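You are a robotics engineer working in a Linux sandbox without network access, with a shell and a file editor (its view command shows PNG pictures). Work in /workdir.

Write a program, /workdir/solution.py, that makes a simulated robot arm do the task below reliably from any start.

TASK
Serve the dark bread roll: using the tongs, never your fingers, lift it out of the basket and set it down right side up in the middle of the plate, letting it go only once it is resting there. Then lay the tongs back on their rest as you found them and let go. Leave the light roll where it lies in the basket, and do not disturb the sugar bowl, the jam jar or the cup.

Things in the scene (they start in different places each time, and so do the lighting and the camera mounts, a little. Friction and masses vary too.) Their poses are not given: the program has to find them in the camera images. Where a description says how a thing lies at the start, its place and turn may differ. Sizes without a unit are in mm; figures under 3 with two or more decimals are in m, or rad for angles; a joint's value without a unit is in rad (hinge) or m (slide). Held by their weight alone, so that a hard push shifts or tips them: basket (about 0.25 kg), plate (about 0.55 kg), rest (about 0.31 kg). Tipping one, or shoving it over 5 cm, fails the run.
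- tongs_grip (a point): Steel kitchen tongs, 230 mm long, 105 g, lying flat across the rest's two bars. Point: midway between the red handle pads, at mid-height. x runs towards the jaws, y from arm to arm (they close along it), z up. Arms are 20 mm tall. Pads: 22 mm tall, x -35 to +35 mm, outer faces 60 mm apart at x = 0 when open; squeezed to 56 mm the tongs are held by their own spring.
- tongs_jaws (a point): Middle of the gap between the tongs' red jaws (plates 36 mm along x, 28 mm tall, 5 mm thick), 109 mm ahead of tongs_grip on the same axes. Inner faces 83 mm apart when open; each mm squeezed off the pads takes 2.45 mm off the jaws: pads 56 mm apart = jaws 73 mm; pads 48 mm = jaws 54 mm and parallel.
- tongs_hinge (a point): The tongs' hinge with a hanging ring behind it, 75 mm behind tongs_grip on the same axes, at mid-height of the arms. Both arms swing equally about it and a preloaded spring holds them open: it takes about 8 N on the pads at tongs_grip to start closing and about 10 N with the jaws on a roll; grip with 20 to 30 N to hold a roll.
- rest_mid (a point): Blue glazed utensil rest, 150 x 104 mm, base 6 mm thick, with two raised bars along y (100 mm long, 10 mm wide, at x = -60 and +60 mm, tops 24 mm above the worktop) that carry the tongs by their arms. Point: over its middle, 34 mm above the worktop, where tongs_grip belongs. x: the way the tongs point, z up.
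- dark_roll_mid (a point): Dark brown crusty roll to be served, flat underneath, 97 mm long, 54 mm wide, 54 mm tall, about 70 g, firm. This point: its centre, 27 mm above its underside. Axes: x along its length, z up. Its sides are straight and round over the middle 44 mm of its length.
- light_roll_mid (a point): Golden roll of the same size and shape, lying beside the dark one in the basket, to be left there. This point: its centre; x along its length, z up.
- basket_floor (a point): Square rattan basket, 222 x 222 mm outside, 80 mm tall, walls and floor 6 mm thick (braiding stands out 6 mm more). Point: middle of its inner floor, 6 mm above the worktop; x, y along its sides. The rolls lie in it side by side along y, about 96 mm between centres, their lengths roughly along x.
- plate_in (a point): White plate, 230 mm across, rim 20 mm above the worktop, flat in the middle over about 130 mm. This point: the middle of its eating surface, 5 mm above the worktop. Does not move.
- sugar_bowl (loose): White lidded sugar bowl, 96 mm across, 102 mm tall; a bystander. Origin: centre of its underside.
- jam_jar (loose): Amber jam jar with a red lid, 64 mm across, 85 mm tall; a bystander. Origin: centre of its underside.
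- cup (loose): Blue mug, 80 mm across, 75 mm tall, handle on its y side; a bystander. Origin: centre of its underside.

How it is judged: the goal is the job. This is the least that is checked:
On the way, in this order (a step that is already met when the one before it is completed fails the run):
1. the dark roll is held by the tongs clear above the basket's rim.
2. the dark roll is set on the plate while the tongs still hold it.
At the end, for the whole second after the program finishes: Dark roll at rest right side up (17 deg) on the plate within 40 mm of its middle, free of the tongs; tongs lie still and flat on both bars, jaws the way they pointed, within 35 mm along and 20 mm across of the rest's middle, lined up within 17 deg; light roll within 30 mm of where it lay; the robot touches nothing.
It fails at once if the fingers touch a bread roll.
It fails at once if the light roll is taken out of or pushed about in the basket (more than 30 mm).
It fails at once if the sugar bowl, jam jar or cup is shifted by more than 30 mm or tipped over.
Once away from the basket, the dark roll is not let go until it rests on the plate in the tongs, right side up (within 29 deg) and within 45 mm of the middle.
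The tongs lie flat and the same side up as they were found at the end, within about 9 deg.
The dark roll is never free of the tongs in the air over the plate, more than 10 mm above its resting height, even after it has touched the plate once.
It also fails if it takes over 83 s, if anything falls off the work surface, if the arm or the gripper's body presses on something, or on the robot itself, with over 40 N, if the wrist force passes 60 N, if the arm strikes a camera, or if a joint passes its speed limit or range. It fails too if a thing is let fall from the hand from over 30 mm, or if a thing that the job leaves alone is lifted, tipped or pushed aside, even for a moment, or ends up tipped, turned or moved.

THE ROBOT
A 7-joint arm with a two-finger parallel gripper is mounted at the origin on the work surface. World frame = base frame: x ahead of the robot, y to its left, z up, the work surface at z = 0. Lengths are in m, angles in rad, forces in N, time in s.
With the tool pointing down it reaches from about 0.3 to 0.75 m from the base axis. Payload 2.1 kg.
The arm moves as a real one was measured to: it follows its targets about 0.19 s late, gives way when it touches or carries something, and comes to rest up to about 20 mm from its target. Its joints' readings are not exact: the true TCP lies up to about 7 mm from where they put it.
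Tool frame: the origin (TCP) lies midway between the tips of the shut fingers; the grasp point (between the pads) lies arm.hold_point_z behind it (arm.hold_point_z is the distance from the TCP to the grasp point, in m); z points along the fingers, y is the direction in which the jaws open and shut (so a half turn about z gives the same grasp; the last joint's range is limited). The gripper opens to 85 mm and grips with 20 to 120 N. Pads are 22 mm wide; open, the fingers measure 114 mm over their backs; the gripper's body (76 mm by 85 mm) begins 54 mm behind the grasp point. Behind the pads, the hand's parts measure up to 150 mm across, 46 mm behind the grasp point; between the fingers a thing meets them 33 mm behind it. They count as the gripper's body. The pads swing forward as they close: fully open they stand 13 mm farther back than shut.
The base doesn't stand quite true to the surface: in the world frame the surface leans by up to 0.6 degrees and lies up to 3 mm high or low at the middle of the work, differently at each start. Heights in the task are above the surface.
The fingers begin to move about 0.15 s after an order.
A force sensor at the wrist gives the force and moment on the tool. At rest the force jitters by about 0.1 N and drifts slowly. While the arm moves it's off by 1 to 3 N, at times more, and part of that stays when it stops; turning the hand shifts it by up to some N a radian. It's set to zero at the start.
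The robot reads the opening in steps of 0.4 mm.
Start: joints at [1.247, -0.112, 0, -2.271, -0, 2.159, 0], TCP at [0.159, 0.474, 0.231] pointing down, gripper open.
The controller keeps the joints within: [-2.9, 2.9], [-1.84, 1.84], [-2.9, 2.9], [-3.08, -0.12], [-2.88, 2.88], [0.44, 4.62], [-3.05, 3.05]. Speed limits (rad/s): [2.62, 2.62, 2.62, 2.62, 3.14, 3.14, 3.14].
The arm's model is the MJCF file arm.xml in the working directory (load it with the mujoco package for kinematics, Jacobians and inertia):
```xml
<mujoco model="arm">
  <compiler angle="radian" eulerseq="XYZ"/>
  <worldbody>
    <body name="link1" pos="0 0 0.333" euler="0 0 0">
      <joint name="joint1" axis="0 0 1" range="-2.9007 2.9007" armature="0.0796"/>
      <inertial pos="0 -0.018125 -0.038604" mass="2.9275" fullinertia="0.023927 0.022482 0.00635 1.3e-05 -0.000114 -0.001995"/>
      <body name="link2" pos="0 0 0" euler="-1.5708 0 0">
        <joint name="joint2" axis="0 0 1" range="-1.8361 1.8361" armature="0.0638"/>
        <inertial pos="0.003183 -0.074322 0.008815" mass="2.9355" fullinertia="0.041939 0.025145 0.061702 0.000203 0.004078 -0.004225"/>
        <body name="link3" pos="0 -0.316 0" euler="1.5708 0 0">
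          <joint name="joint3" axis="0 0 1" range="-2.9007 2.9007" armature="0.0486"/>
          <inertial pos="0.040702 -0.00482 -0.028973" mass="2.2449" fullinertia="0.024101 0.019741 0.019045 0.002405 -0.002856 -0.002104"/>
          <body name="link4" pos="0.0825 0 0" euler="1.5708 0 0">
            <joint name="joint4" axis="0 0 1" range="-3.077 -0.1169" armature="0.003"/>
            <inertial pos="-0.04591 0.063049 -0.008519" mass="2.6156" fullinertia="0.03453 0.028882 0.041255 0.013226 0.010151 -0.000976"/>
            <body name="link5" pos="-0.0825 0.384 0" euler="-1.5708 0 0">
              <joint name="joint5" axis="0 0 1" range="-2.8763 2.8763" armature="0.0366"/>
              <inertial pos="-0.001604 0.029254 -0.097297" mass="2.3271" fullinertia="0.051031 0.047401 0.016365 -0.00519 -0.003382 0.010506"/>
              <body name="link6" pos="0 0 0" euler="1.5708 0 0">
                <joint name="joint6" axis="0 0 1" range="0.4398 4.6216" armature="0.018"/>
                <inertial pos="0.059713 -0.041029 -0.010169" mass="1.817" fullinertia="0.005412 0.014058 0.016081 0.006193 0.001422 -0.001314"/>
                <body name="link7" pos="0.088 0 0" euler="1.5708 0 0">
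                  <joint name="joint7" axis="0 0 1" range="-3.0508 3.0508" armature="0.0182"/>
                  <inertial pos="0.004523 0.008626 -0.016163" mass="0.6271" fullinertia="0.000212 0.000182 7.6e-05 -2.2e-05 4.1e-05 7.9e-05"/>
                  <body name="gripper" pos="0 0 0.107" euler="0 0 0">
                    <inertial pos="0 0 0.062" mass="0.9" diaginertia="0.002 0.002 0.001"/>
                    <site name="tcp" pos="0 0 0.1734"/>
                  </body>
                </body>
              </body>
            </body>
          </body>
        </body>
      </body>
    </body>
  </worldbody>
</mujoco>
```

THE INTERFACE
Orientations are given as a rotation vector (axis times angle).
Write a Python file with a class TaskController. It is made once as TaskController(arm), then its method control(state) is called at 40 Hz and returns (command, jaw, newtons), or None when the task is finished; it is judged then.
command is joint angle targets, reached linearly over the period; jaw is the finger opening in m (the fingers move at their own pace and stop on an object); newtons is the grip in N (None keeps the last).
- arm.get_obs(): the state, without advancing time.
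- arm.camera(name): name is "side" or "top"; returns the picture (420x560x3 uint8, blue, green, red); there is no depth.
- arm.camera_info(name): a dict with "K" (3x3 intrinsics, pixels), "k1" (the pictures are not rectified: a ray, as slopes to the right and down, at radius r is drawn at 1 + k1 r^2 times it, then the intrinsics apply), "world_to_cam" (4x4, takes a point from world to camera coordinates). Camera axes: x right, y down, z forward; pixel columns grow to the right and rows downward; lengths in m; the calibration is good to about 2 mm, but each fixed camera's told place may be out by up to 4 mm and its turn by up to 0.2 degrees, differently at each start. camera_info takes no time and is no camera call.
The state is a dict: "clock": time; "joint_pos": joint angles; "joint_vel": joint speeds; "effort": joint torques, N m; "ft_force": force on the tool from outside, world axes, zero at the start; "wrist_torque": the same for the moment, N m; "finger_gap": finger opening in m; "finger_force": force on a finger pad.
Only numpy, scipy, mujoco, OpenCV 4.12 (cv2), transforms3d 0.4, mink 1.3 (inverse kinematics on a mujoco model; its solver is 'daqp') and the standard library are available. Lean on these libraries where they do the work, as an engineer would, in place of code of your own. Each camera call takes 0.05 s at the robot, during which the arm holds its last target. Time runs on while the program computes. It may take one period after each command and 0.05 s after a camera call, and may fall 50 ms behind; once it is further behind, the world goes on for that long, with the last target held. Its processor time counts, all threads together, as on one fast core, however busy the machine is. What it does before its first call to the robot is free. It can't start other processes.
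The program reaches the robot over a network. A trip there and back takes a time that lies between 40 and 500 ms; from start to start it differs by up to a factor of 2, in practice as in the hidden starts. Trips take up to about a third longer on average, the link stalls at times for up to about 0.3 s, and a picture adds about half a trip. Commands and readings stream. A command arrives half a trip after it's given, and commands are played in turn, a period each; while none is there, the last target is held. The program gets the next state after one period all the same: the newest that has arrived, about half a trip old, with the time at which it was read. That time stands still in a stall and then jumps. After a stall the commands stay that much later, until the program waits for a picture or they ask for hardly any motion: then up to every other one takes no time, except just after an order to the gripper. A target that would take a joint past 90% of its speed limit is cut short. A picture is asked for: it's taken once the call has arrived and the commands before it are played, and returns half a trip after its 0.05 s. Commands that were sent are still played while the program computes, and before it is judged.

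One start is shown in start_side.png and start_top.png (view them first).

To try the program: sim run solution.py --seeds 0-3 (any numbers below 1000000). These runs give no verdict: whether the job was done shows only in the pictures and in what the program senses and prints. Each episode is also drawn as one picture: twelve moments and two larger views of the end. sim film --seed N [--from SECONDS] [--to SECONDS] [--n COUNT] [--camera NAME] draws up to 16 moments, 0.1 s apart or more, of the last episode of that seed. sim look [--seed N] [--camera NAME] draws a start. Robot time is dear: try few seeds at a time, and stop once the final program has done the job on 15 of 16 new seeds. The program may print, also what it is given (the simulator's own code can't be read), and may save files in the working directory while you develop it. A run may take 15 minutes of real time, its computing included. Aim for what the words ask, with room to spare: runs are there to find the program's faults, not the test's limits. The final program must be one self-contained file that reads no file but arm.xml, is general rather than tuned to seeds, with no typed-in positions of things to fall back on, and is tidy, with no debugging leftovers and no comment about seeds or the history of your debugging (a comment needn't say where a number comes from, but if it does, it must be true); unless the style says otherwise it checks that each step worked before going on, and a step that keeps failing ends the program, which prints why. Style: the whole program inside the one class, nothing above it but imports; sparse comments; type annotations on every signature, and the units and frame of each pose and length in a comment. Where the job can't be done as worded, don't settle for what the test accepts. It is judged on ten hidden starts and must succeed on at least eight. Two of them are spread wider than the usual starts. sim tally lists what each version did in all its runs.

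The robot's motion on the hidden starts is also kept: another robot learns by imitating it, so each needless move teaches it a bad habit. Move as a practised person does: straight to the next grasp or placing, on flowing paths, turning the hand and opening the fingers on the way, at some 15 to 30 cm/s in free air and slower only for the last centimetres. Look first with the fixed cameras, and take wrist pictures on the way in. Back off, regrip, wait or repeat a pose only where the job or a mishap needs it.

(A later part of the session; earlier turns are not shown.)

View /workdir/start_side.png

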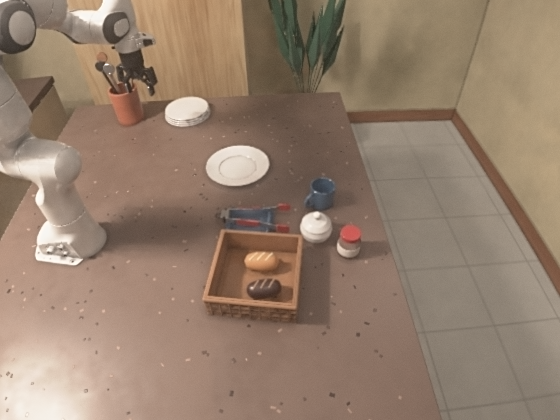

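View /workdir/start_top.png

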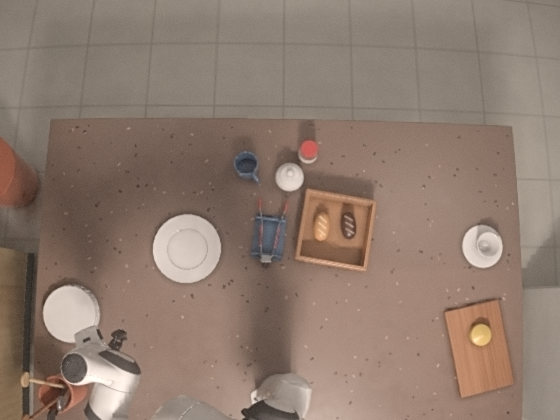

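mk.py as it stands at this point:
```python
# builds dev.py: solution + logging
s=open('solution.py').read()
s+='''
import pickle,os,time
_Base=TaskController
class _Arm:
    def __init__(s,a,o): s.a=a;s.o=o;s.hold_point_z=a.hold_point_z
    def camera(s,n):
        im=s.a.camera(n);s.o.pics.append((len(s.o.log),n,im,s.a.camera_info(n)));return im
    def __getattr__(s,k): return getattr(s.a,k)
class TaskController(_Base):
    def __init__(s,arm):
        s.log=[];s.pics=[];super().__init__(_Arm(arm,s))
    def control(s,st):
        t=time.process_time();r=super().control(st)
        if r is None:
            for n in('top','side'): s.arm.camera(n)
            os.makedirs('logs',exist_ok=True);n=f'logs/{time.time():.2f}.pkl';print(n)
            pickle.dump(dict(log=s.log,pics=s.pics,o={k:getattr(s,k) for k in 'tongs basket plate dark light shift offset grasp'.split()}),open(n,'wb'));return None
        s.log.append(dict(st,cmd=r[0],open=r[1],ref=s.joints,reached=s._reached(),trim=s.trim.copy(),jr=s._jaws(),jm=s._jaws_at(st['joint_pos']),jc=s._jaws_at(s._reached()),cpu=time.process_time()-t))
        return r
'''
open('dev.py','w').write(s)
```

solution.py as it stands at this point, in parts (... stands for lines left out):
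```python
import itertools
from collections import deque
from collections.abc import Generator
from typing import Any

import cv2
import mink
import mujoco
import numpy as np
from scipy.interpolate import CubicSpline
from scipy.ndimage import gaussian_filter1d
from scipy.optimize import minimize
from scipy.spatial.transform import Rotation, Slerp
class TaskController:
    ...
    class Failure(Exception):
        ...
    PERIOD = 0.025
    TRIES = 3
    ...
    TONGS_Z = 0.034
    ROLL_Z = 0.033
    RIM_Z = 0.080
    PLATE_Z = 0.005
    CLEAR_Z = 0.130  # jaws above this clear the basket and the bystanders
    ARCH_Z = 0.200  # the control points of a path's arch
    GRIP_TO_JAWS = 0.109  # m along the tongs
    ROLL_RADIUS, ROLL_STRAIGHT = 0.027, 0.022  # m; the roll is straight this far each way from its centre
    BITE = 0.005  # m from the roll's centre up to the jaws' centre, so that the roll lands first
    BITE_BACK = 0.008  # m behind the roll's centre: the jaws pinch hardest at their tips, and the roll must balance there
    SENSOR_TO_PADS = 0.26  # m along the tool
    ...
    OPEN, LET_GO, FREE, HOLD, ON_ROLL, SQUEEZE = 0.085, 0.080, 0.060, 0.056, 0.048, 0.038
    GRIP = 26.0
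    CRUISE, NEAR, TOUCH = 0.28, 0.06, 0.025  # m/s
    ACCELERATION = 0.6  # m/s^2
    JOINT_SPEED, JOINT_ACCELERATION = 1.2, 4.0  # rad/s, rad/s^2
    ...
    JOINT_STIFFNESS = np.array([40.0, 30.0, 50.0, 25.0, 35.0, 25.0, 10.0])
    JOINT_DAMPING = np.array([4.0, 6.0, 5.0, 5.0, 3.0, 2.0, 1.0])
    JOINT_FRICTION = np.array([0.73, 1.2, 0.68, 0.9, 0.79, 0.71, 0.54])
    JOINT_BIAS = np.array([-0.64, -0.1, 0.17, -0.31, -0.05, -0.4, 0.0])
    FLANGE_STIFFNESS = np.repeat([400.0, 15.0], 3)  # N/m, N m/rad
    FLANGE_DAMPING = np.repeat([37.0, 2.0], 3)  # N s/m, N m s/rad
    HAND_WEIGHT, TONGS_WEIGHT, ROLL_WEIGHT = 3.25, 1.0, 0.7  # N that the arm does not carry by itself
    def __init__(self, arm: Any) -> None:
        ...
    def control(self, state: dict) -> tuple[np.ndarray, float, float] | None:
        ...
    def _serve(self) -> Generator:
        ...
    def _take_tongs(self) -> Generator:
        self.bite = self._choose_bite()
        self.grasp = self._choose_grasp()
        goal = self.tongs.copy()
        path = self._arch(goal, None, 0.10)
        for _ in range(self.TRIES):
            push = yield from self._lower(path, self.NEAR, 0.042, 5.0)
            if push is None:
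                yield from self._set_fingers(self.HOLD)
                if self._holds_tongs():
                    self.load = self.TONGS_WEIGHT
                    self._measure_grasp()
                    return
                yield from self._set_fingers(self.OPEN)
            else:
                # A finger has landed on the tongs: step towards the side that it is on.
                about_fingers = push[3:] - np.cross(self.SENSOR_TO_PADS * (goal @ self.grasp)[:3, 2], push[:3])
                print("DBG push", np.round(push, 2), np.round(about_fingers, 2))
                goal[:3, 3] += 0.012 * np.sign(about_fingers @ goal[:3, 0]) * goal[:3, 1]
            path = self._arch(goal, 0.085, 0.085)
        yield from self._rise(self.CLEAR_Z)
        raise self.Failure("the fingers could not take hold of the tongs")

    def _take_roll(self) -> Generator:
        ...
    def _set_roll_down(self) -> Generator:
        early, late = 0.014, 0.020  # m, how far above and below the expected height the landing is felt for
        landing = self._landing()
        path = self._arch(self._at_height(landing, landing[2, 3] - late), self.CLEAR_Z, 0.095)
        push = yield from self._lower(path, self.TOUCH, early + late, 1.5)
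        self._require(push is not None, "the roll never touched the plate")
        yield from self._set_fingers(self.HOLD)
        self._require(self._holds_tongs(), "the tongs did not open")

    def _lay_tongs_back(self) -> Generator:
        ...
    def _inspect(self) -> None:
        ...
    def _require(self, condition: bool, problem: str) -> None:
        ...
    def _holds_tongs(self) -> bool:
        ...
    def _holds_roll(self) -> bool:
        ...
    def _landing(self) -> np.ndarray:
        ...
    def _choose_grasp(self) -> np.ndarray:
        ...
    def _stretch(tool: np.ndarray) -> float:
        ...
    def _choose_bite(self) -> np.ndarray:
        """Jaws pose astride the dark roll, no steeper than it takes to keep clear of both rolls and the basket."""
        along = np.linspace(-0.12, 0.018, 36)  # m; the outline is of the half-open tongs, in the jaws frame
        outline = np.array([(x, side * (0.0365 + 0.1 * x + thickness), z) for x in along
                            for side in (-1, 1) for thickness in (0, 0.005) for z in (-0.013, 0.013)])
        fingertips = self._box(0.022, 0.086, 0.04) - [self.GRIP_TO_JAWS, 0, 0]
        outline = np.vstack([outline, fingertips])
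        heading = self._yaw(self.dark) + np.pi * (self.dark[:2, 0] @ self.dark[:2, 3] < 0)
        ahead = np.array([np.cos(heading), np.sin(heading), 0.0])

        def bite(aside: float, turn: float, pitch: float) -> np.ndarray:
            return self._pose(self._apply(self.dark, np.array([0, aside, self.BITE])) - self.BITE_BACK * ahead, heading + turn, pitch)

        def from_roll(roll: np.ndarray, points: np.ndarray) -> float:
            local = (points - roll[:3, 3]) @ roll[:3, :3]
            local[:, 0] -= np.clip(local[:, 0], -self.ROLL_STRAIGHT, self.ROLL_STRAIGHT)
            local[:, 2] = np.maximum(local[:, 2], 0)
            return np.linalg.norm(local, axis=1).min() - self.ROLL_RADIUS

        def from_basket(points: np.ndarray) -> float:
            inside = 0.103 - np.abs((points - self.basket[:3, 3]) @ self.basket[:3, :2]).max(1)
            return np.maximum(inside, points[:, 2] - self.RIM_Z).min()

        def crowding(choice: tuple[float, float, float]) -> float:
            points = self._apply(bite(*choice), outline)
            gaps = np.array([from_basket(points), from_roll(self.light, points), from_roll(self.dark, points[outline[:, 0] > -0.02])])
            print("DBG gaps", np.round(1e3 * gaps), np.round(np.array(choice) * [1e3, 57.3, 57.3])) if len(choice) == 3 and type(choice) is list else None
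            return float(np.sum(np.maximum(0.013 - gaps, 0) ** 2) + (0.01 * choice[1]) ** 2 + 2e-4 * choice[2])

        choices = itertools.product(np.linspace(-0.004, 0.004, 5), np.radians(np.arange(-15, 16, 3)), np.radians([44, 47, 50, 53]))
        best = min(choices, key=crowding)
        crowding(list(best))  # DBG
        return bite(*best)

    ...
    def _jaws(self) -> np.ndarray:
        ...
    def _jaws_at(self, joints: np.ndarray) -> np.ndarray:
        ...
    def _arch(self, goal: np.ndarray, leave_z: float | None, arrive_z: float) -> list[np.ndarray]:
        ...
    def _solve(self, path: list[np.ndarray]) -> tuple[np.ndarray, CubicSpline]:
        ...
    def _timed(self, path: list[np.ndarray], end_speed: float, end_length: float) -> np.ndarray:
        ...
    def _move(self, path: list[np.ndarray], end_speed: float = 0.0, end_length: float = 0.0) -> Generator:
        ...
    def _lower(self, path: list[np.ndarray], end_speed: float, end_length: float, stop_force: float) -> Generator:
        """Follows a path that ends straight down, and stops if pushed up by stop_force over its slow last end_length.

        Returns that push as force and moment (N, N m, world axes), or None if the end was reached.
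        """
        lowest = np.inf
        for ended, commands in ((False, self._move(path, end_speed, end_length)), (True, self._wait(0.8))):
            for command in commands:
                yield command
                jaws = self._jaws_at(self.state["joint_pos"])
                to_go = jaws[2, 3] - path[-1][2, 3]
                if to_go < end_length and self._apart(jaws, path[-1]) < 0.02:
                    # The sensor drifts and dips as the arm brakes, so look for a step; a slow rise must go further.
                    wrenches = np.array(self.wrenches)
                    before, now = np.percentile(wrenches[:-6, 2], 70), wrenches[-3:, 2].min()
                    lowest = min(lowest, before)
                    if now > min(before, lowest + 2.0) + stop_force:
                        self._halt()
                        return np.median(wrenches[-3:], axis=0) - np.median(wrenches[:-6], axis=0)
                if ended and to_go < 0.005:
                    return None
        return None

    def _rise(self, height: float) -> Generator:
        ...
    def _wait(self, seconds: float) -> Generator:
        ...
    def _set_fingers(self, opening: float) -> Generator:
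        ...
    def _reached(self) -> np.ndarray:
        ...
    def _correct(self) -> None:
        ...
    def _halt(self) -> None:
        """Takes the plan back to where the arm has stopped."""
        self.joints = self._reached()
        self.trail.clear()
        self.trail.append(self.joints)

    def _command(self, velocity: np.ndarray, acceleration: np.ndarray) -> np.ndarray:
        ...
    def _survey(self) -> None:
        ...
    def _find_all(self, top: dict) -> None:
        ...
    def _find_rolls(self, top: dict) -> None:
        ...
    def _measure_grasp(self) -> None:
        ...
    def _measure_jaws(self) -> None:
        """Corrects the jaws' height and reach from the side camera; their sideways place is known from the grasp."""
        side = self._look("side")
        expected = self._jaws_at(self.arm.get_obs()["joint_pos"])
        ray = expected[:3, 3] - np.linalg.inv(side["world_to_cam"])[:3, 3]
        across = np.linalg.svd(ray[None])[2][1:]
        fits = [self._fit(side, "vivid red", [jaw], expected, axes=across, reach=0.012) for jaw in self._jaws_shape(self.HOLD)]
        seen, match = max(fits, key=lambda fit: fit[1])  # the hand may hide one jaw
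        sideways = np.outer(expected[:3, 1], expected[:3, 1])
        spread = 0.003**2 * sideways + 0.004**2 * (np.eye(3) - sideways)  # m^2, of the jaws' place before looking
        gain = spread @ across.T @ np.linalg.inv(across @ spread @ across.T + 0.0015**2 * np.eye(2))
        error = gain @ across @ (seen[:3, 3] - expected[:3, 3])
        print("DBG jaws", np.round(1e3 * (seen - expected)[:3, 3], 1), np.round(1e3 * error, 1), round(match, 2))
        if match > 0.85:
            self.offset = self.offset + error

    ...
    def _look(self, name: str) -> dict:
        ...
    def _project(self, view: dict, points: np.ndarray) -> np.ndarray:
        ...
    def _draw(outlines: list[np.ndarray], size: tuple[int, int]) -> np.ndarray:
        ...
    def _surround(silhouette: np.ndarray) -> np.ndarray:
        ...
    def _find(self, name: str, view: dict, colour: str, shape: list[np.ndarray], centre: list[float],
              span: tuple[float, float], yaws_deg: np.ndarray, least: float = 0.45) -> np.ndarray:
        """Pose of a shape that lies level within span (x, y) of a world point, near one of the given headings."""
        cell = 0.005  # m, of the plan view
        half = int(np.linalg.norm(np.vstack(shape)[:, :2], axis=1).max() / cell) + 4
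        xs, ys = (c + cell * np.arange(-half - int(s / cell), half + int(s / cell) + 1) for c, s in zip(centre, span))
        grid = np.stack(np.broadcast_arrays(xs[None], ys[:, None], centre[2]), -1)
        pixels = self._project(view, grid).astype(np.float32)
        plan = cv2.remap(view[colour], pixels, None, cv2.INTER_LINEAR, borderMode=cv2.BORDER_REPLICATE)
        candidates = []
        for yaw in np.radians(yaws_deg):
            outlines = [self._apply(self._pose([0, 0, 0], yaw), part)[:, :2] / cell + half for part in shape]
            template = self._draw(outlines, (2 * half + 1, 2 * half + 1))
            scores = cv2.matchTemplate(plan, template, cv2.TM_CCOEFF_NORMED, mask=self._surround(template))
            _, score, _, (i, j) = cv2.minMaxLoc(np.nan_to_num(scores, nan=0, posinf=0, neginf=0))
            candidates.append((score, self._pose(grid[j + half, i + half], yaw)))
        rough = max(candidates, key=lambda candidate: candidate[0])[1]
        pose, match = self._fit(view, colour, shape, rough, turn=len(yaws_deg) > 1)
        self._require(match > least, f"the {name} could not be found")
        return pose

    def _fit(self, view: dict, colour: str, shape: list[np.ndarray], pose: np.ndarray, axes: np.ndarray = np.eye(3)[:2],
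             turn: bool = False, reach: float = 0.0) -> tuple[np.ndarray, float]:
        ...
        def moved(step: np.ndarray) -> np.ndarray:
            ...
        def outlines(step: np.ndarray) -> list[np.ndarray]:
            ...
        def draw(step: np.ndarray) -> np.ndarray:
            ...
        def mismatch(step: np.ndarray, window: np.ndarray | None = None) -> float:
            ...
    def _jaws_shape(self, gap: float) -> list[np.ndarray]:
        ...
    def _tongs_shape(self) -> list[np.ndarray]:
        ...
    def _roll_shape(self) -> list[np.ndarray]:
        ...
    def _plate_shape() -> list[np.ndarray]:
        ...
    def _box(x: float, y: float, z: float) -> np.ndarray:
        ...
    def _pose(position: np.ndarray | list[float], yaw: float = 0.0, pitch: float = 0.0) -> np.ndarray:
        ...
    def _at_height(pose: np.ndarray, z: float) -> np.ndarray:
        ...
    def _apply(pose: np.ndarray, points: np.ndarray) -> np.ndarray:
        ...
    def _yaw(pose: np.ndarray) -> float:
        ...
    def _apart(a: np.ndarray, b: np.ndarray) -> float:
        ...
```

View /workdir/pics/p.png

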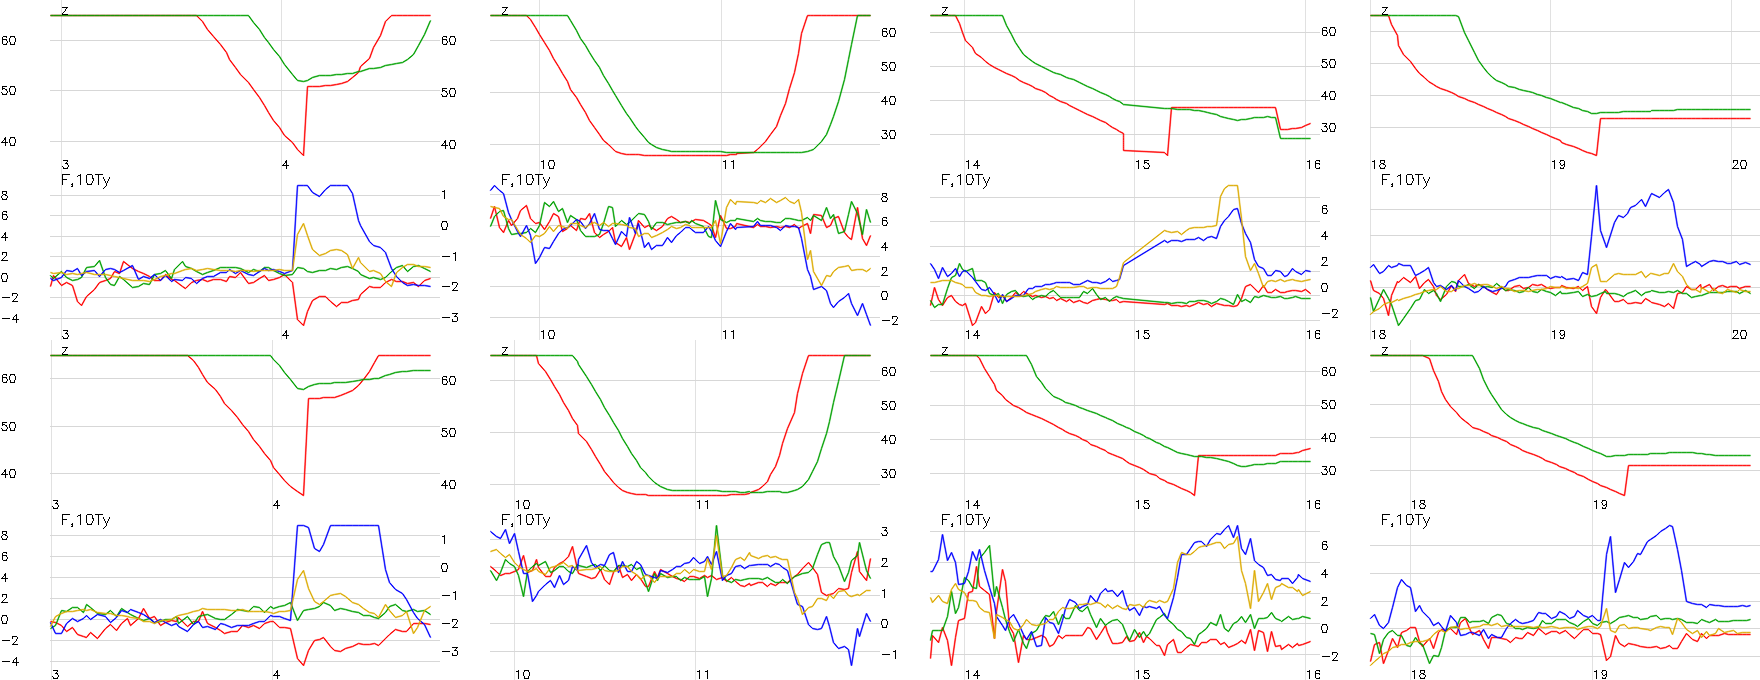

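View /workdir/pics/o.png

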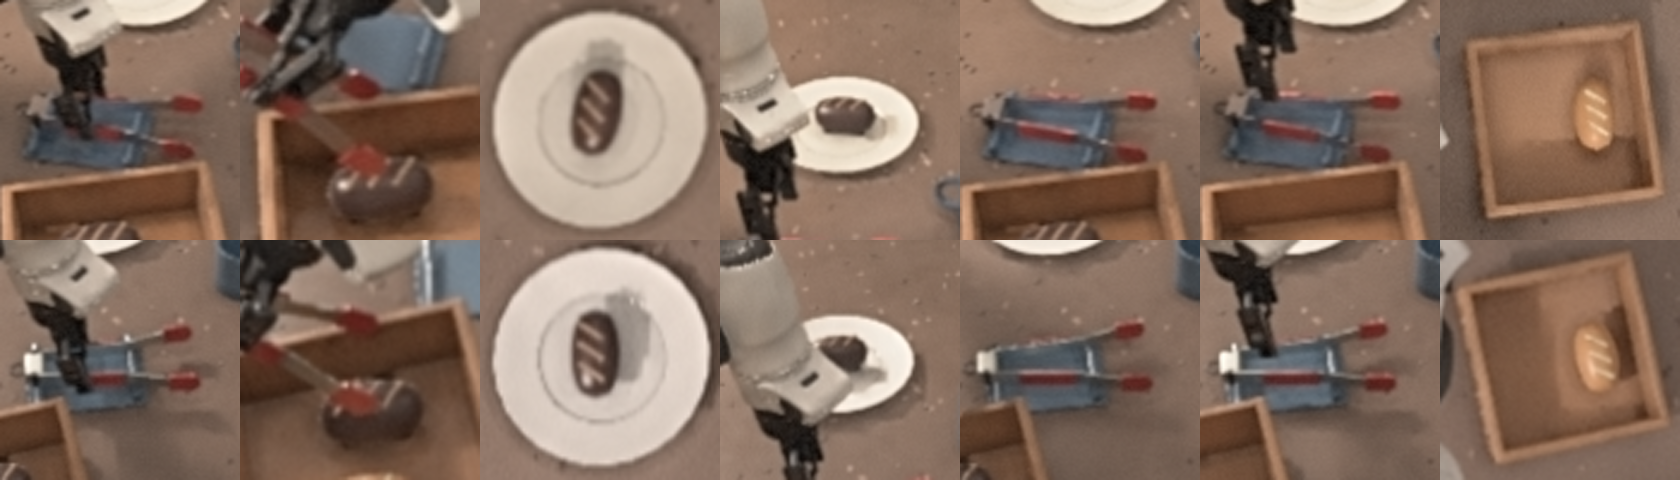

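```bash
cd /workdir; python - <<'E'
s=open('solution.py').read()
def rep(a,b):
    global s
    assert a in s,a
    s=s.replace(a,b)
rep("        lowest = np.inf\n","        lowest, was_above = np.inf, False\n")
rep("                if to_go < end_length and self._apart","                was_above = was_above or to_go >= end_length\n                if was_above and to_go < end_length and self._apart")
rep("early + late, 1.5)","early + late, 2.0)")
rep('''        """Takes the plan back to where the arm has stopped."""
        self.joints = self._reached()''','''        """Takes the plan back to just past where the arm has stopped, so that it stays lightly in contact."""
        self.joints = 0.8 * self._reached() + 0.2 * self.joints''')
rep("key=lambda candidate: candidate[0]","key=itemgetter(0)");rep("key=lambda fit: fit[1]","key=itemgetter(1)")
rep("from typing","from operator import itemgetter\nfrom typing")
rep("0.012 * np.sign","0.014 * np.sign")
open('dbg_solution.py','w').write(s)
s=''.join(l for l in s.splitlines(True) if 'DBG' not in l)
rep("        best = min(choices, key=crowding)\n        return bite(*best)","        return bite(*min(choices, key=crowding))")
open('solution.py','w').write(s)
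E
python mk.py; cat > w.py <<'E'
import io,contextlib,numpy as np,off
from multiprocessing import Pool
def job(k):
    g=np.random.default_rng(k);info={}
    def mod(c):
        sd=g.choice([-1,1]);ty=g.uniform(-.15,.15);a=g.uniform(-.3,.3)
        c.tongs=c._pose([g.uniform(.44,.63),ty,.034],a)@c._pose([.109,0,0])
        B=c._pose([g.uniform(.36,.68),ty*.5+sd*g.uniform(.24,.42),.04],g.uniform(-.7,.7));M=B@np.linalg.inv(c.basket)
        c.basket,c.dark,c.light=B,M@c.dark,M@c.light;c.plate=c._pose([g.uniform(.35,.67),ty*.5-sd*g.uniform(.24,.42),.02])
    o=io.StringIO()
    with contextlib.redirect_stdout(o):c=off.run(k%24,mod)
    R=np.array([l['ref'] for l in c.log]);V=np.array([l['joint_vel'] for l in c.log])
    return k,o.getvalue().split('\n')[-3][:34],round(len(R)/40),'r',np.round([np.hypot(*p[:2,3]) for p in(c.tongs,c.dark,c.plate)],2),'lean',round(np.degrees(np.arcsin(c.grasp[0,2]))),'q4',R[:,3].min().round(2),R[:,3].max().round(2),'v',abs(V).max().round(1),'travel',abs(np.diff(R,axis=0)).sum().round()
with Pool(4) as p:
    for r in p.map(job,range(64)):
        if 'served' not in r[1] or r[2]>19 or r[4][1:].max()>.74:print(*r)
E
mv logs logs1; OMP_NUM_THREADS=1 python w.py; rm -r logs; cat solution.py
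```

```text
import itertools
from collections import deque
from collections.abc import Generator
from operator import itemgetter
from typing import Any

import cv2
import mink
import mujoco
import numpy as np
from scipy.interpolate import CubicSpline
from scipy.ndimage import gaussian_filter1d
from scipy.optimize import minimize
from scipy.spatial.transform import Rotation, Slerp


class TaskController:
    """Serves the dark roll with the tongs, then lays the tongs back.

    Lengths are in m, angles in rad, forces in N and times in s. Poses are 4x4 matrices in the world frame
    unless noted. The jaws frame lies at tongs_jaws, with the axes of the tongs. A shape is a list of convex
    parts, each an array of points in its thing's own frame. Steps are generators that yield once a period.
    """

    class Failure(Exception):
        """A step did not work."""

    PERIOD = 0.025
    TRIES = 3

    # Heights above the worktop (m).
    TONGS_Z = 0.034
    ROLL_Z = 0.033
    RIM_Z = 0.080
    PLATE_Z = 0.005
    CLEAR_Z = 0.130  # jaws above this clear the basket and the bystanders
    ARCH_Z = 0.200  # the control points of a path's arch

    GRIP_TO_JAWS = 0.109  # m along the tongs
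    ROLL_RADIUS, ROLL_STRAIGHT = 0.027, 0.022  # m; the roll is straight this far each way from its centre
    BITE = 0.005  # m from the roll's centre up to the jaws' centre, so that the roll lands first
    BITE_BACK = 0.008  # m behind the roll's centre: the jaws pinch hardest at their tips, and the roll must balance there
    SENSOR_TO_PADS = 0.26  # m along the tool

    # Finger openings (m) and grip (N).
    OPEN, LET_GO, FREE, HOLD, ON_ROLL, SQUEEZE = 0.085, 0.080, 0.060, 0.056, 0.048, 0.038
    GRIP = 26.0

    CRUISE, NEAR, TOUCH = 0.28, 0.06, 0.025  # m/s
    ACCELERATION = 0.6  # m/s^2
    JOINT_SPEED, JOINT_ACCELERATION = 1.2, 4.0  # rad/s, rad/s^2

    # The arm's response, fitted to free-air moves: per joint (N m/rad, N m s/rad, N m), then at the flange.
    JOINT_STIFFNESS = np.array([40.0, 30.0, 50.0, 25.0, 35.0, 25.0, 10.0])
    JOINT_DAMPING = np.array([4.0, 6.0, 5.0, 5.0, 3.0, 2.0, 1.0])
    JOINT_FRICTION = np.array([0.73, 1.2, 0.68, 0.9, 0.79, 0.71, 0.54])
    JOINT_BIAS = np.array([-0.64, -0.1, 0.17, -0.31, -0.05, -0.4, 0.0])
    FLANGE_STIFFNESS = np.repeat([400.0, 15.0], 3)  # N/m, N m/rad
    FLANGE_DAMPING = np.repeat([37.0, 2.0], 3)  # N s/m, N m s/rad
    HAND_WEIGHT, TONGS_WEIGHT, ROLL_WEIGHT = 3.25, 1.0, 0.7  # N that the arm does not carry by itself

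    def __init__(self, arm: Any) -> None:
        cv2.setNumThreads(1)
        self.arm = arm
        self.model = mujoco.MjModel.from_xml_path("arm.xml")
        self.model.opt.gravity[:] = 0  # the arm carries its own weight
        self.data = mujoco.MjData(self.model)
        self.tool_task = mink.FrameTask("tcp", "site", position_cost=1.0, orientation_cost=0.4)
        untwisted = mink.PostureTask(self.model, cost=[0, 0, 0.015, 0, 0.008, 0, 0])
        untwisted.set_target(np.zeros(7))
        self.tasks = [self.tool_task, untwisted]
        self.limits = [mink.ConfigurationLimit(self.model, min_distance_from_limits=0.08)]

        self.state: dict = {}
        self.joints = np.zeros(7)  # rad, as planned for this period
        self.trail: deque = deque(maxlen=32)  # the latest planned joint angles (rad)
        self.wrenches: deque = deque(maxlen=24)  # the latest wrist forces and moments (N, N m, world axes)
        self.trim = np.zeros(7)  # rad, integral of the tracking error
        self.heading = np.zeros(7)  # -1 to 1, the way each joint last moved
        self.opening = self.OPEN
        self.load = 0.0  # N in the hand

        self.shift = {"top": np.zeros(3), "side": np.zeros(3)}  # m, world: where a camera sees a point, less where it is
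        self.offset = np.zeros(3)  # m, world: the true hand less the hand by its joint readings
        self.offset_at_rest = np.zeros(3)
        self.bite = np.eye(4)  # the jaws astride the dark roll
        self.grasp = np.eye(4)  # the tool in the jaws frame
        self.tongs = self.basket = self.plate = self.dark = self.light = np.eye(4)
        self.script = self._serve()

    def control(self, state: dict) -> tuple[np.ndarray, float, float] | None:
        if not self.state or state["clock"] > self.state["clock"]:
            self.wrenches.append(np.concatenate([state["ft_force"], state["wrist_torque"]]))
        self.state = state
        try:
            return next(self.script), self.opening, self.GRIP
        except self.Failure as failure:
            print(f"Stopped: {failure}.")
        except StopIteration:
            print("The roll is served and the tongs are back on their rest.")
        return None

    # The job

    def _serve(self) -> Generator:
        self.joints = np.array(self.state["joint_pos"])
        self.trail.append(self.joints)
        self._survey()
        for tries_left in reversed(range(self.TRIES)):
            yield from self._take_tongs()
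            try:
                yield from self._take_roll()
                yield from self._set_roll_down()
                break
            except self.Failure as failure:
                if self._holds_roll():
                    raise
                # A miss can turn the tongs in the fingers; their rest lays them flat again.
                print(f"Taking the tongs back: {failure}.")
                yield from self._lay_tongs_back()
                self._require(tries_left > 0, f"{failure}, on the last of {self.TRIES} tries")
                self._find_rolls(self._look("top"))
        yield from self._lay_tongs_back()
        self._inspect()

    def _take_tongs(self) -> Generator:
        self.bite = self._choose_bite()
        self.grasp = self._choose_grasp()
        goal = self.tongs.copy()
        path = self._arch(goal, None, 0.10)
        for _ in range(self.TRIES):
            push = yield from self._lower(path, self.NEAR, 0.042, 5.0)
            if push is None:
                yield from self._set_fingers(self.HOLD)
                if self._holds_tongs():
                    self.load = self.TONGS_WEIGHT
                    self._measure_grasp()
                    return
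                yield from self._set_fingers(self.OPEN)
            else:
                # A finger has landed on the tongs: step towards the side that it is on.
                about_fingers = push[3:] - np.cross(self.SENSOR_TO_PADS * (goal @ self.grasp)[:3, 2], push[:3])
                goal[:3, 3] += 0.014 * np.sign(about_fingers @ goal[:3, 0]) * goal[:3, 1]
            path = self._arch(goal, 0.085, 0.085)
        yield from self._rise(self.CLEAR_Z)
        raise self.Failure("the fingers could not take hold of the tongs")

    def _take_roll(self) -> Generator:
        hover_z = 0.11
        yield from self._move(self._arch(self._at_height(self.bite, hover_z), self.CLEAR_Z, hover_z))
        self._require(self._holds_tongs(), "the tongs slipped from the fingers")
        self._measure_jaws()
        push = yield from self._lower(self._arch(self.bite, None, 0.075), self.NEAR, 0.035, 3.5)
        self._require(push is None, "the tongs were stopped on their way into the basket")
        yield from self._set_fingers(self.SQUEEZE)
        self._require(self._holds_roll(), "the tongs missed the roll")
        self.load += self.ROLL_WEIGHT

    def _set_roll_down(self) -> Generator:
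        early, late = 0.014, 0.020  # m, how far above and below the expected height the landing is felt for
        landing = self._landing()
        path = self._arch(self._at_height(landing, landing[2, 3] - late), self.CLEAR_Z, 0.095)
        push = yield from self._lower(path, self.TOUCH, early + late, 2.0)
        self._require(push is not None, "the roll never touched the plate")
        yield from self._set_fingers(self.HOLD)
        self._require(self._holds_tongs(), "the tongs did not open")

    def _lay_tongs_back(self) -> Generator:
        if self.opening != self.HOLD:
            yield from self._set_fingers(self.HOLD)
        self._require(self._holds_tongs(), "the tongs are no longer in the fingers")
        self.load, self.offset = self.TONGS_WEIGHT, self.offset_at_rest
        early, late = 0.010, 0.014
        over_plate = self._apart(self._jaws(), self.plate) < 0.04
        path = self._arch(self._at_height(self.tongs, self.TONGS_Z - late), 0.085 if over_plate else self.CLEAR_Z, 0.115)
        push = yield from self._lower(path, self.TOUCH, early + late, 2.4)
        self._require(push is not None, "the tongs never touched their rest")
        self.load = 0.0
        yield from self._set_fingers(self.LET_GO)
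        self._require(self.state["finger_gap"] > self.FREE + 0.01, "the fingers did not open")
        yield from self._rise(0.105)

    def _inspect(self) -> None:
        top, side = self._look("top"), self._look("side")
        served = self._pose([*self.plate[:2, 3], self.PLATE_Z + self.ROLL_RADIUS], self._yaw(self.tongs))
        roll, match = self._fit(top, "dim", self._roll_shape(), served, reach=0.03)
        self._require(match > 0.6 and self._apart(roll, served) < 0.035, "the roll is not seen in the middle of the plate")
        tongs, match = self._fit(side, "red", self._jaws_shape(self.FREE), self.tongs, reach=0.018)
        self._require(match > 0.6 and self._apart(tongs, self.tongs) < 0.02, "the tongs are not seen lying as they were found")

    def _require(self, condition: bool, problem: str) -> None:
        if not condition:
            raise self.Failure(problem)

    def _holds_tongs(self) -> bool:
        return abs(self.state["finger_gap"] - self.HOLD) < 0.003 and self.state["finger_force"] > 2.0

    def _holds_roll(self) -> bool:
        return self.opening == self.SQUEEZE and abs(self.state["finger_gap"] - self.ON_ROLL) < 0.005

    # Choice of poses

    def _landing(self) -> np.ndarray:
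        """Jaws pose that has the roll on the middle of the plate, with the tongs pitched as they took it."""
        pose = self._pose([0, 0, 0], self._yaw(self.tongs) - self._yaw(self.bite)) @ self.bite
        pose[:3, 3] = [*self.plate[:2, 3], self.PLATE_Z + self.ROLL_RADIUS + self.BITE]
        pose[:2, 3] -= self.BITE_BACK * self.tongs[:2, 0]
        return pose

    def _choose_grasp(self) -> np.ndarray:
        """The tool in the jaws frame, leaning towards the hinge as far as is needed to reach roll and plate."""
        stops = [self.bite, self._landing()]
        pad_depth = self.arm.hold_point_z + 0.005 - 0.003  # m behind the TCP; pads stand back when part open
        for lean in np.radians(np.arange(10, 32, 2)):
            grasp = self._pose([-self.GRIP_TO_JAWS, 0, 0], 0.0, -lean) @ np.diag([1.0, -1.0, -1.0, 1.0])
            grasp[:3, 3] += pad_depth * grasp[:3, 2]
            if max(self._stretch(self._at_height(stop, self.CLEAR_Z) @ grasp) for stop in stops) < 0.685:
                break
        return grasp

    @staticmethod
    def _stretch(tool: np.ndarray) -> float:
        """Distance (m) from shoulder to wrist for a tool pose; the arm is straight at 0.72."""
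        wrist = tool[:3, 3] - 0.2804 * tool[:3, 2] - [0, 0, 0.333]
        inward = (wrist @ tool[:3, 2]) * tool[:3, 2] - wrist
        return float(np.linalg.norm(wrist + 0.088 * inward / np.linalg.norm(inward)))

    def _choose_bite(self) -> np.ndarray:
        """Jaws pose astride the dark roll, no steeper than it takes to keep clear of both rolls and the basket."""
        along = np.linspace(-0.12, 0.018, 36)  # m; the outline is of the half-open tongs, in the jaws frame
        outline = np.array([(x, side * (0.0365 + 0.1 * x + thickness), z) for x in along
                            for side in (-1, 1) for thickness in (0, 0.005) for z in (-0.013, 0.013)])
        fingertips = self._box(0.022, 0.086, 0.04) - [self.GRIP_TO_JAWS, 0, 0]
        outline = np.vstack([outline, fingertips])
        heading = self._yaw(self.dark) + np.pi * (self.dark[:2, 0] @ self.dark[:2, 3] < 0)
        ahead = np.array([np.cos(heading), np.sin(heading), 0.0])

        def bite(aside: float, turn: float, pitch: float) -> np.ndarray:
            return self._pose(self._apply(self.dark, np.array([0, aside, self.BITE])) - self.BITE_BACK * ahead, heading + turn, pitch)

        def from_roll(roll: np.ndarray, points: np.ndarray) -> float:
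            local = (points - roll[:3, 3]) @ roll[:3, :3]
            local[:, 0] -= np.clip(local[:, 0], -self.ROLL_STRAIGHT, self.ROLL_STRAIGHT)
            local[:, 2] = np.maximum(local[:, 2], 0)
            return np.linalg.norm(local, axis=1).min() - self.ROLL_RADIUS

        def from_basket(points: np.ndarray) -> float:
            inside = 0.103 - np.abs((points - self.basket[:3, 3]) @ self.basket[:3, :2]).max(1)
            return np.maximum(inside, points[:, 2] - self.RIM_Z).min()

        def crowding(choice: tuple[float, float, float]) -> float:
            points = self._apply(bite(*choice), outline)
            gaps = np.array([from_basket(points), from_roll(self.light, points), from_roll(self.dark, points[outline[:, 0] > -0.02])])
            return float(np.sum(np.maximum(0.013 - gaps, 0) ** 2) + (0.01 * choice[1]) ** 2 + 2e-4 * choice[2])

        choices = itertools.product(np.linspace(-0.004, 0.004, 5), np.radians(np.arange(-15, 16, 3)), np.radians([44, 47, 50, 53]))
        return bite(*min(choices, key=crowding))

    # Motion

    def _jaws(self) -> np.ndarray:
        """The jaws pose that is being commanded."""
        return self._jaws_at(self.joints)

    def _jaws_at(self, joints: np.ndarray) -> np.ndarray:
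        self.data.qpos[:] = joints
        mujoco.mj_kinematics(self.model, self.data)
        tool = np.eye(4)
        tool[:3, :3] = self.data.site("tcp").xmat.reshape(3, 3)
        tool[:3, 3] = self.data.site("tcp").xpos + self.offset
        return tool @ np.linalg.inv(self.grasp)

    def _arch(self, goal: np.ndarray, leave_z: float | None, arrive_z: float) -> list[np.ndarray]:
        """Jaws poses straight up to leave_z (None: off at once), over in an arch, and straight down from arrive_z."""
        start = self._jaws()
        first = start[:3, 3] if leave_z is None else np.append(start[:2, 3], max(leave_z, start[2, 3]))
< truncated lines 277-385 >
...self.state["joint_pos"]) * weights, axis=1))]

    def _correct(self) -> None:
        error = np.clip(self._reached() - self.state["joint_pos"], -0.01, 0.01)
        self.trim = np.clip(self.trim + self.PERIOD * 1.5 * error, -0.03, 0.03)

    def _halt(self) -> None:
        """Takes the plan back to just past where the arm has stopped, so that it stays lightly in contact."""
        self.joints = 0.8 * self._reached() + 0.2 * self.joints
        self.trail.clear()
        self.trail.append(self.joints)

    def _command(self, velocity: np.ndarray, acceleration: np.ndarray) -> np.ndarray:
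        """Joint targets that lead the plan by what damping, inertia, friction and load hold the arm back."""
        joints = self.joints
        self.trail.append(joints)
        travel = velocity * self.PERIOD
        self.heading += (np.sign(travel) - self.heading) * (1 - np.exp(-np.abs(travel) / 0.003))
        self.data.qpos[:], self.data.qvel[:] = joints, velocity
        mujoco.mj_forward(self.model, self.data)
        jacobian, inertial = np.zeros((6, 7)), np.zeros(7)
        mujoco.mj_jacBody(self.model, self.data, jacobian[:3], jacobian[3:], self.model.body("gripper").id)
        mujoco.mj_mulM(self.model, self.data, inertial, acceleration)
        stiffness = np.diag(self.JOINT_STIFFNESS) + jacobian.T * self.FLANGE_STIFFNESS @ jacobian
        damping = np.diag(self.JOINT_DAMPING) + jacobian.T * self.FLANGE_DAMPING @ jacobian
        torque = (inertial + self.data.qfrc_bias + damping @ velocity + self.JOINT_FRICTION * self.heading + self.JOINT_BIAS
                  + (self.HAND_WEIGHT + self.load) * jacobian[2])
        return np.clip(joints + np.linalg.solve(stiffness, torque) + self.trim, *self.model.jnt_range.T)

    # Finding things

    def _survey(self) -> None:
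        """Finds everything from above, and splits the two cameras' disagreement about the tongs between them."""
        for _ in range(self.TRIES):
            top, side = self._look("top"), self._look("side")
            try:
                self._find_all(top)
                break
            except self.Failure as failure:
                problem = str(failure)
        else:
            raise self.Failure(problem)
        seen, match = self._fit(side, "red", self._jaws_shape(self.FREE), self.tongs, reach=0.018)
        if match > 0.7:
            half = (seen[:3, 3] - self.tongs[:3, 3]) / 2
            self.shift = {"top": -half, "side": half}
            for pose in (self.tongs, self.basket, self.plate, self.dark, self.light):
                pose[:3, 3] += half

    def _find_all(self, top: dict) -> None:
        ahead, span = [0.53, 0.0], (0.28, 0.58)  # m, world: middle and half sizes of the space in reach
        rest = self._find("rest", top, "blue", [self._box(0.15, 0.104, 0.012)], [*ahead, 0.012], span, np.arange(-90, 90, 12))
        tongs = self._find("tongs", top, "red", self._tongs_shape(), [*rest[:2, 3], self.TONGS_Z], (0.025, 0.025),
                           np.degrees(self._yaw(rest)) + np.array([-6, 0, 6, 174, 180, 186]))
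        self.tongs = tongs @ self._pose([self.GRIP_TO_JAWS, 0, 0])
        self.basket = self._find("basket", top, "yellow", [self._box(0.23, 0.23, self.RIM_Z)], [*ahead, self.RIM_Z / 2],
                                 span, np.arange(-45, 45, 9))
        self.plate = self._find("plate", top, "bright", self._plate_shape(), [*ahead, 0.02], span, np.zeros(1))
        self._find_rolls(top)

    def _find_rolls(self, top: dict) -> None:
        middle = self.basket[:2, 3]
        self.dark = self._find("dark roll", top, "crust", self._roll_shape(), [*middle, self.ROLL_Z], (0.075, 0.075),
                               np.arange(-90, 90, 10), least=0.68)
        self.light = self._find("light roll", top, "golden", self._roll_shape(), [*(2 * middle - self.dark[:2, 3]), self.ROLL_Z],
                                (0.05, 0.05), np.degrees(self._yaw(self.dark)) + np.arange(-30, 31, 10))

    def _measure_grasp(self) -> None:
        """The closed fingers have centred the tongs, which shows where the hand is and how they lie in it."""
        for camera in ("side", "top"):
            view = self._look(camera)
            expected = self._jaws_at(self.arm.get_obs()["joint_pos"])
            flat = self._pose([*expected[:2, 3], self.TONGS_Z], self._yaw(self.tongs))
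            seen, match = self._fit(view, "red", self._jaws_shape(self.HOLD), flat, reach=0.012)
            if match > 0.75:
                break
        else:
            seen = flat
        # Sideways the error is the hand's; lengthwise it may as well be the grasp's.
        error = (seen[:3, 3] - expected[:3, 3]) @ flat[:3, :3]
        correction = flat[:3, :3] @ (error * [0.5, 1.0, 0.0])
        tool = expected @ self.grasp
        tool[:3, 3] += correction
        self.grasp = np.linalg.inv(seen) @ tool
        self.offset = self.offset_at_rest = self.offset + correction

    def _measure_jaws(self) -> None:
        """Corrects the jaws' height and reach from the side camera; their sideways place is known from the grasp."""
        side = self._look("side")
        expected = self._jaws_at(self.arm.get_obs()["joint_pos"])
        ray = expected[:3, 3] - np.linalg.inv(side["world_to_cam"])[:3, 3]
        across = np.linalg.svd(ray[None])[2][1:]
        fits = [self._fit(side, "vivid red", [jaw], expected, axes=across, reach=0.012) for jaw in self._jaws_shape(self.HOLD)]
        seen, match = max(fits, key=itemgetter(1))  # the hand may hide one jaw
        sideways = np.outer(expected[:3, 1], expected[:3, 1])
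        spread = 0.003**2 * sideways + 0.004**2 * (np.eye(3) - sideways)  # m^2, of the jaws' place before looking
        gain = spread @ across.T @ np.linalg.inv(across @ spread @ across.T + 0.0015**2 * np.eye(2))
        error = gain @ across @ (seen[:3, 3] - expected[:3, 3])
        if match > 0.85:
            self.offset = self.offset + error

    # Pictures

    def _look(self, name: str) -> dict:
        """A camera's calibration, with its picture as one channel for each colour of interest."""
        picture = self.arm.camera(name).astype(np.float32)
        blue, green, red = cv2.split(np.log(picture + 8))
        redness, block = red - 2 * green + blue, np.ones((3, 3))
        crust = cv2.morphologyEx(blue - green, cv2.MORPH_CLOSE, block) - 0.1 * cv2.morphologyEx(red, cv2.MORPH_OPEN, block)
        return {**self.arm.camera_info(name), "shift": self.shift[name], "red": redness, "yellow": green - blue,
                "blue": blue - red, "bright": green, "dim": -green, "crust": crust, "golden": green - 1.5 * redness,
                "vivid red": picture @ np.float32([1, -2, 1])}

    def _project(self, view: dict, points: np.ndarray) -> np.ndarray:
        """Pixels (column, row) of world points."""
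        local = self._apply(view["world_to_cam"], points + view["shift"])
        slope = local[..., :2] / local[..., 2:]
        slope = slope * (1 + view["k1"] * np.sum(slope**2, -1, keepdims=True))
        return slope @ view["K"][:2, :2].T + view["K"][:2, 2]

    @staticmethod
    def _draw(outlines: list[np.ndarray], size: tuple[int, int]) -> np.ndarray:
        """Soft silhouette of convex parts, given in pixels, on a (width, height) canvas."""
        fine = np.zeros((4 * size[1], 4 * size[0]), np.uint8)
        for outline in outlines:
            corners = np.round((4 * outline + 1.5) * 16).astype(np.int32)
            cv2.fillConvexPoly(fine, cv2.convexHull(corners), 255, cv2.LINE_AA, 4)
        coarse = cv2.resize(fine, size, interpolation=cv2.INTER_AREA).astype(np.float32) / 255
        return cv2.GaussianBlur(coarse, (0, 0), 1.1)

    @staticmethod
    def _surround(silhouette: np.ndarray) -> np.ndarray:
        return cv2.dilate((silhouette > 0.2).astype(np.uint8), np.ones((7, 7)))

    def _find(self, name: str, view: dict, colour: str, shape: list[np.ndarray], centre: list[float],
              span: tuple[float, float], yaws_deg: np.ndarray, least: float = 0.45) -> np.ndarray:
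        """Pose of a shape that lies level within span (x, y) of a world point, near one of the given headings."""
        cell = 0.005  # m, of the plan view
        half = int(np.linalg.norm(np.vstack(shape)[:, :2], axis=1).max() / cell) + 4
        xs, ys = (c + cell * np.arange(-half - int(s / cell), half + int(s / cell) + 1) for c, s in zip(centre, span))
        grid = np.stack(np.broadcast_arrays(xs[None], ys[:, None], centre[2]), -1)
        pixels = self._project(view, grid).astype(np.float32)
        plan = cv2.remap(view[colour], pixels, None, cv2.INTER_LINEAR, borderMode=cv2.BORDER_REPLICATE)
        candidates = []
        for yaw in np.radians(yaws_deg):
            outlines = [self._apply(self._pose([0, 0, 0], yaw), part)[:, :2] / cell + half for part in shape]
            template = self._draw(outlines, (2 * half + 1, 2 * half + 1))
            scores = cv2.matchTemplate(plan, template, cv2.TM_CCOEFF_NORMED, mask=self._surround(template))
            _, score, _, (i, j) = cv2.minMaxLoc(np.nan_to_num(scores, nan=0, posinf=0, neginf=0))
            candidates.append((score, self._pose(grid[j + half, i + half], yaw)))
        rough = max(candidates, key=itemgetter(0))[1]
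        pose, match = self._fit(view, colour, shape, rough, turn=len(yaws_deg) > 1)
        self._require(match > least, f"the {name} could not be found")
        return pose

    def _fit(self, view: dict, colour: str, shape: list[np.ndarray], pose: np.ndarray, axes: np.ndarray = np.eye(3)[:2],
             turn: bool = False, reach: float = 0.0) -> tuple[np.ndarray, float]:
        """Slides a pose along two world axes (and turns it about z) until the shape's silhouette matches the picture.

        Starts from the best place within reach. Returns the pose and the correlation.
        """
        def moved(step: np.ndarray) -> np.ndarray:
            result = self._pose([0, 0, 0], 10 * step[2]) @ pose if turn else pose.copy()
            result[:3, 3] = pose[:3, 3] + step[:2] @ axes
            return result

        def outlines(step: np.ndarray) -> list[np.ndarray]:
            at = moved(step)
            return [self._project(view, self._apply(at, part)) for part in shape]

        def draw(step: np.ndarray) -> np.ndarray:
            return self._draw([outline - corner for outline in outlines(step)], size)

        def mismatch(step: np.ndarray, window: np.ndarray | None = None) -> float:
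            model = draw(step)
            inside = (self._surround(model) if window is None else window) > 0
            a, b = model[inside] - model[inside].mean(), patch[inside] - patch[inside].mean()
            return -float(a @ b / (np.linalg.norm(a) * np.linalg.norm(b) + 1e-9))

        step = np.zeros(3 if turn else 2)
        pixels = np.vstack(outlines(step))
        margin = 9 + int(500 * reach)
        corner = np.floor(pixels.min(0)) - margin
        size = tuple(int(v) for v in np.ceil(pixels.max(0)) - corner + margin)
        patch = cv2.getRectSubPix(view[colour], size, tuple(corner + (np.array(size) - 1) / 2))
        if reach:
            ticks = np.arange(-reach, reach + 1e-6, 0.006)
            step = min((np.array([a, b, 0])[:len(step)] for a in ticks for b in ticks), key=mismatch)
        for spread in (0.005, 0.002):
            simplex = step + np.vstack([np.zeros(len(step)), spread * np.eye(len(step))])
            result = minimize(mismatch, step, (self._surround(draw(step)),), method="Nelder-Mead",
                              options={"initial_simplex": simplex, "xatol": 2e-4, "fatol": 1e-3, "maxfev": 70})
            step = result.x
        return moved(step), -result.fun

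    # Geometry

    def _jaws_shape(self, gap: float) -> list[np.ndarray]:
        """The two red jaws in the jaws frame, with the pads gap apart."""
        half = (0.054 + 2.45 * (gap - self.ON_ROLL) + 0.005) / 2
        swing = (gap - self.ON_ROLL) / (2 * 0.075)
        return [self._apply(self._pose([0, side * half, 0], side * swing), self._box(0.036, 0.005, 0.028)) for side in (-1, 1)]

    def _tongs_shape(self) -> list[np.ndarray]:
        """The red jaws and pads of the open tongs, about tongs_grip."""
        pads = [self._apply(self._pose([0, side * 0.027, 0], side * 0.08), self._box(0.07, 0.006, 0.022)) for side in (-1, 1)]
        return pads + [jaw + [self.GRIP_TO_JAWS, 0, 0] for jaw in self._jaws_shape(self.FREE)]

    def _roll_shape(self) -> list[np.ndarray]:
        turn, rise = np.meshgrid(np.radians(np.arange(7.5, 360, 15)), np.linspace(-1.2, 1.2, 9))
        ball = np.stack([np.cos(turn) * np.cos(rise), np.sin(turn) * np.cos(rise), np.sin(rise)], -1).reshape(-1, 3)
        return [self.ROLL_RADIUS * ball + np.sign(ball) * [self.ROLL_STRAIGHT, 0, 0]]

    @staticmethod
    def _plate_shape() -> list[np.ndarray]:
        turn = np.linspace(0, 2 * np.pi, 48, endpoint=False)
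        return [0.115 * np.column_stack([np.cos(turn), np.sin(turn), 0 * turn])]

    @staticmethod
    def _box(x: float, y: float, z: float) -> np.ndarray:
        return np.array(list(itertools.product((-0.5, 0.5), repeat=3))) * [x, y, z]

    @staticmethod
    def _pose(position: np.ndarray | list[float], yaw: float = 0.0, pitch: float = 0.0) -> np.ndarray:
        """Pose at a position, turned by yaw about z, then pitched nose down."""
        pose = np.eye(4)
        pose[:3, :3] = Rotation.from_euler("ZY", [yaw, pitch]).as_matrix()
        pose[:3, 3] = position
        return pose

    @staticmethod
    def _at_height(pose: np.ndarray, z: float) -> np.ndarray:
        result = pose.copy()
        result[2, 3] = z
        return result

    @staticmethod
    def _apply(pose: np.ndarray, points: np.ndarray) -> np.ndarray:
        return points @ pose[:3, :3].T + pose[:3, 3]

    @staticmethod
    def _yaw(pose: np.ndarray) -> float:
        return float(np.arctan2(-pose[0, 1], pose[1, 1]))

    @staticmethod
    def _apart(a: np.ndarray, b: np.ndarray) -> float:
        return float(np.linalg.norm(a[:2, 3] - b[:2, 3]))
multiprocessing.pool.RemoteTraceback: 
"""
Traceback (most recent call last):
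  File "/workdir/w.py", line 13, in job
    return k,o.getvalue().split('\n')[-3][:34],round(len(R)/40),'r',np.round([np.hypot(*p[:2,3]) for p in(c.tongs,c.dark,c.plate)],2),'lean',round(np.degrees(np.arcsin(c.grasp[0,2]))),'q4',R[:,3].min().round(2),R[:,3].max().round(2),'v',abs(V).max().round(1),'travel',abs(np.diff(R,axis=0)).sum().round()
                                                                                                                                                                                             ~^^^^^
IndexError: too many indices for array: array is 1-dimensional, but 2 were indexed
"""

The above exception was the direct cause of the following exception:

Traceback (most recent call last):
  File "/workdir/w.py", line 15, in <module>
    for r in p.map(job,range(64)):
             ~~~~~^^^^^^^^^^^^^^^
IndexError: too many indices for array: array is 1-dimensional, but 2 were indexed
```

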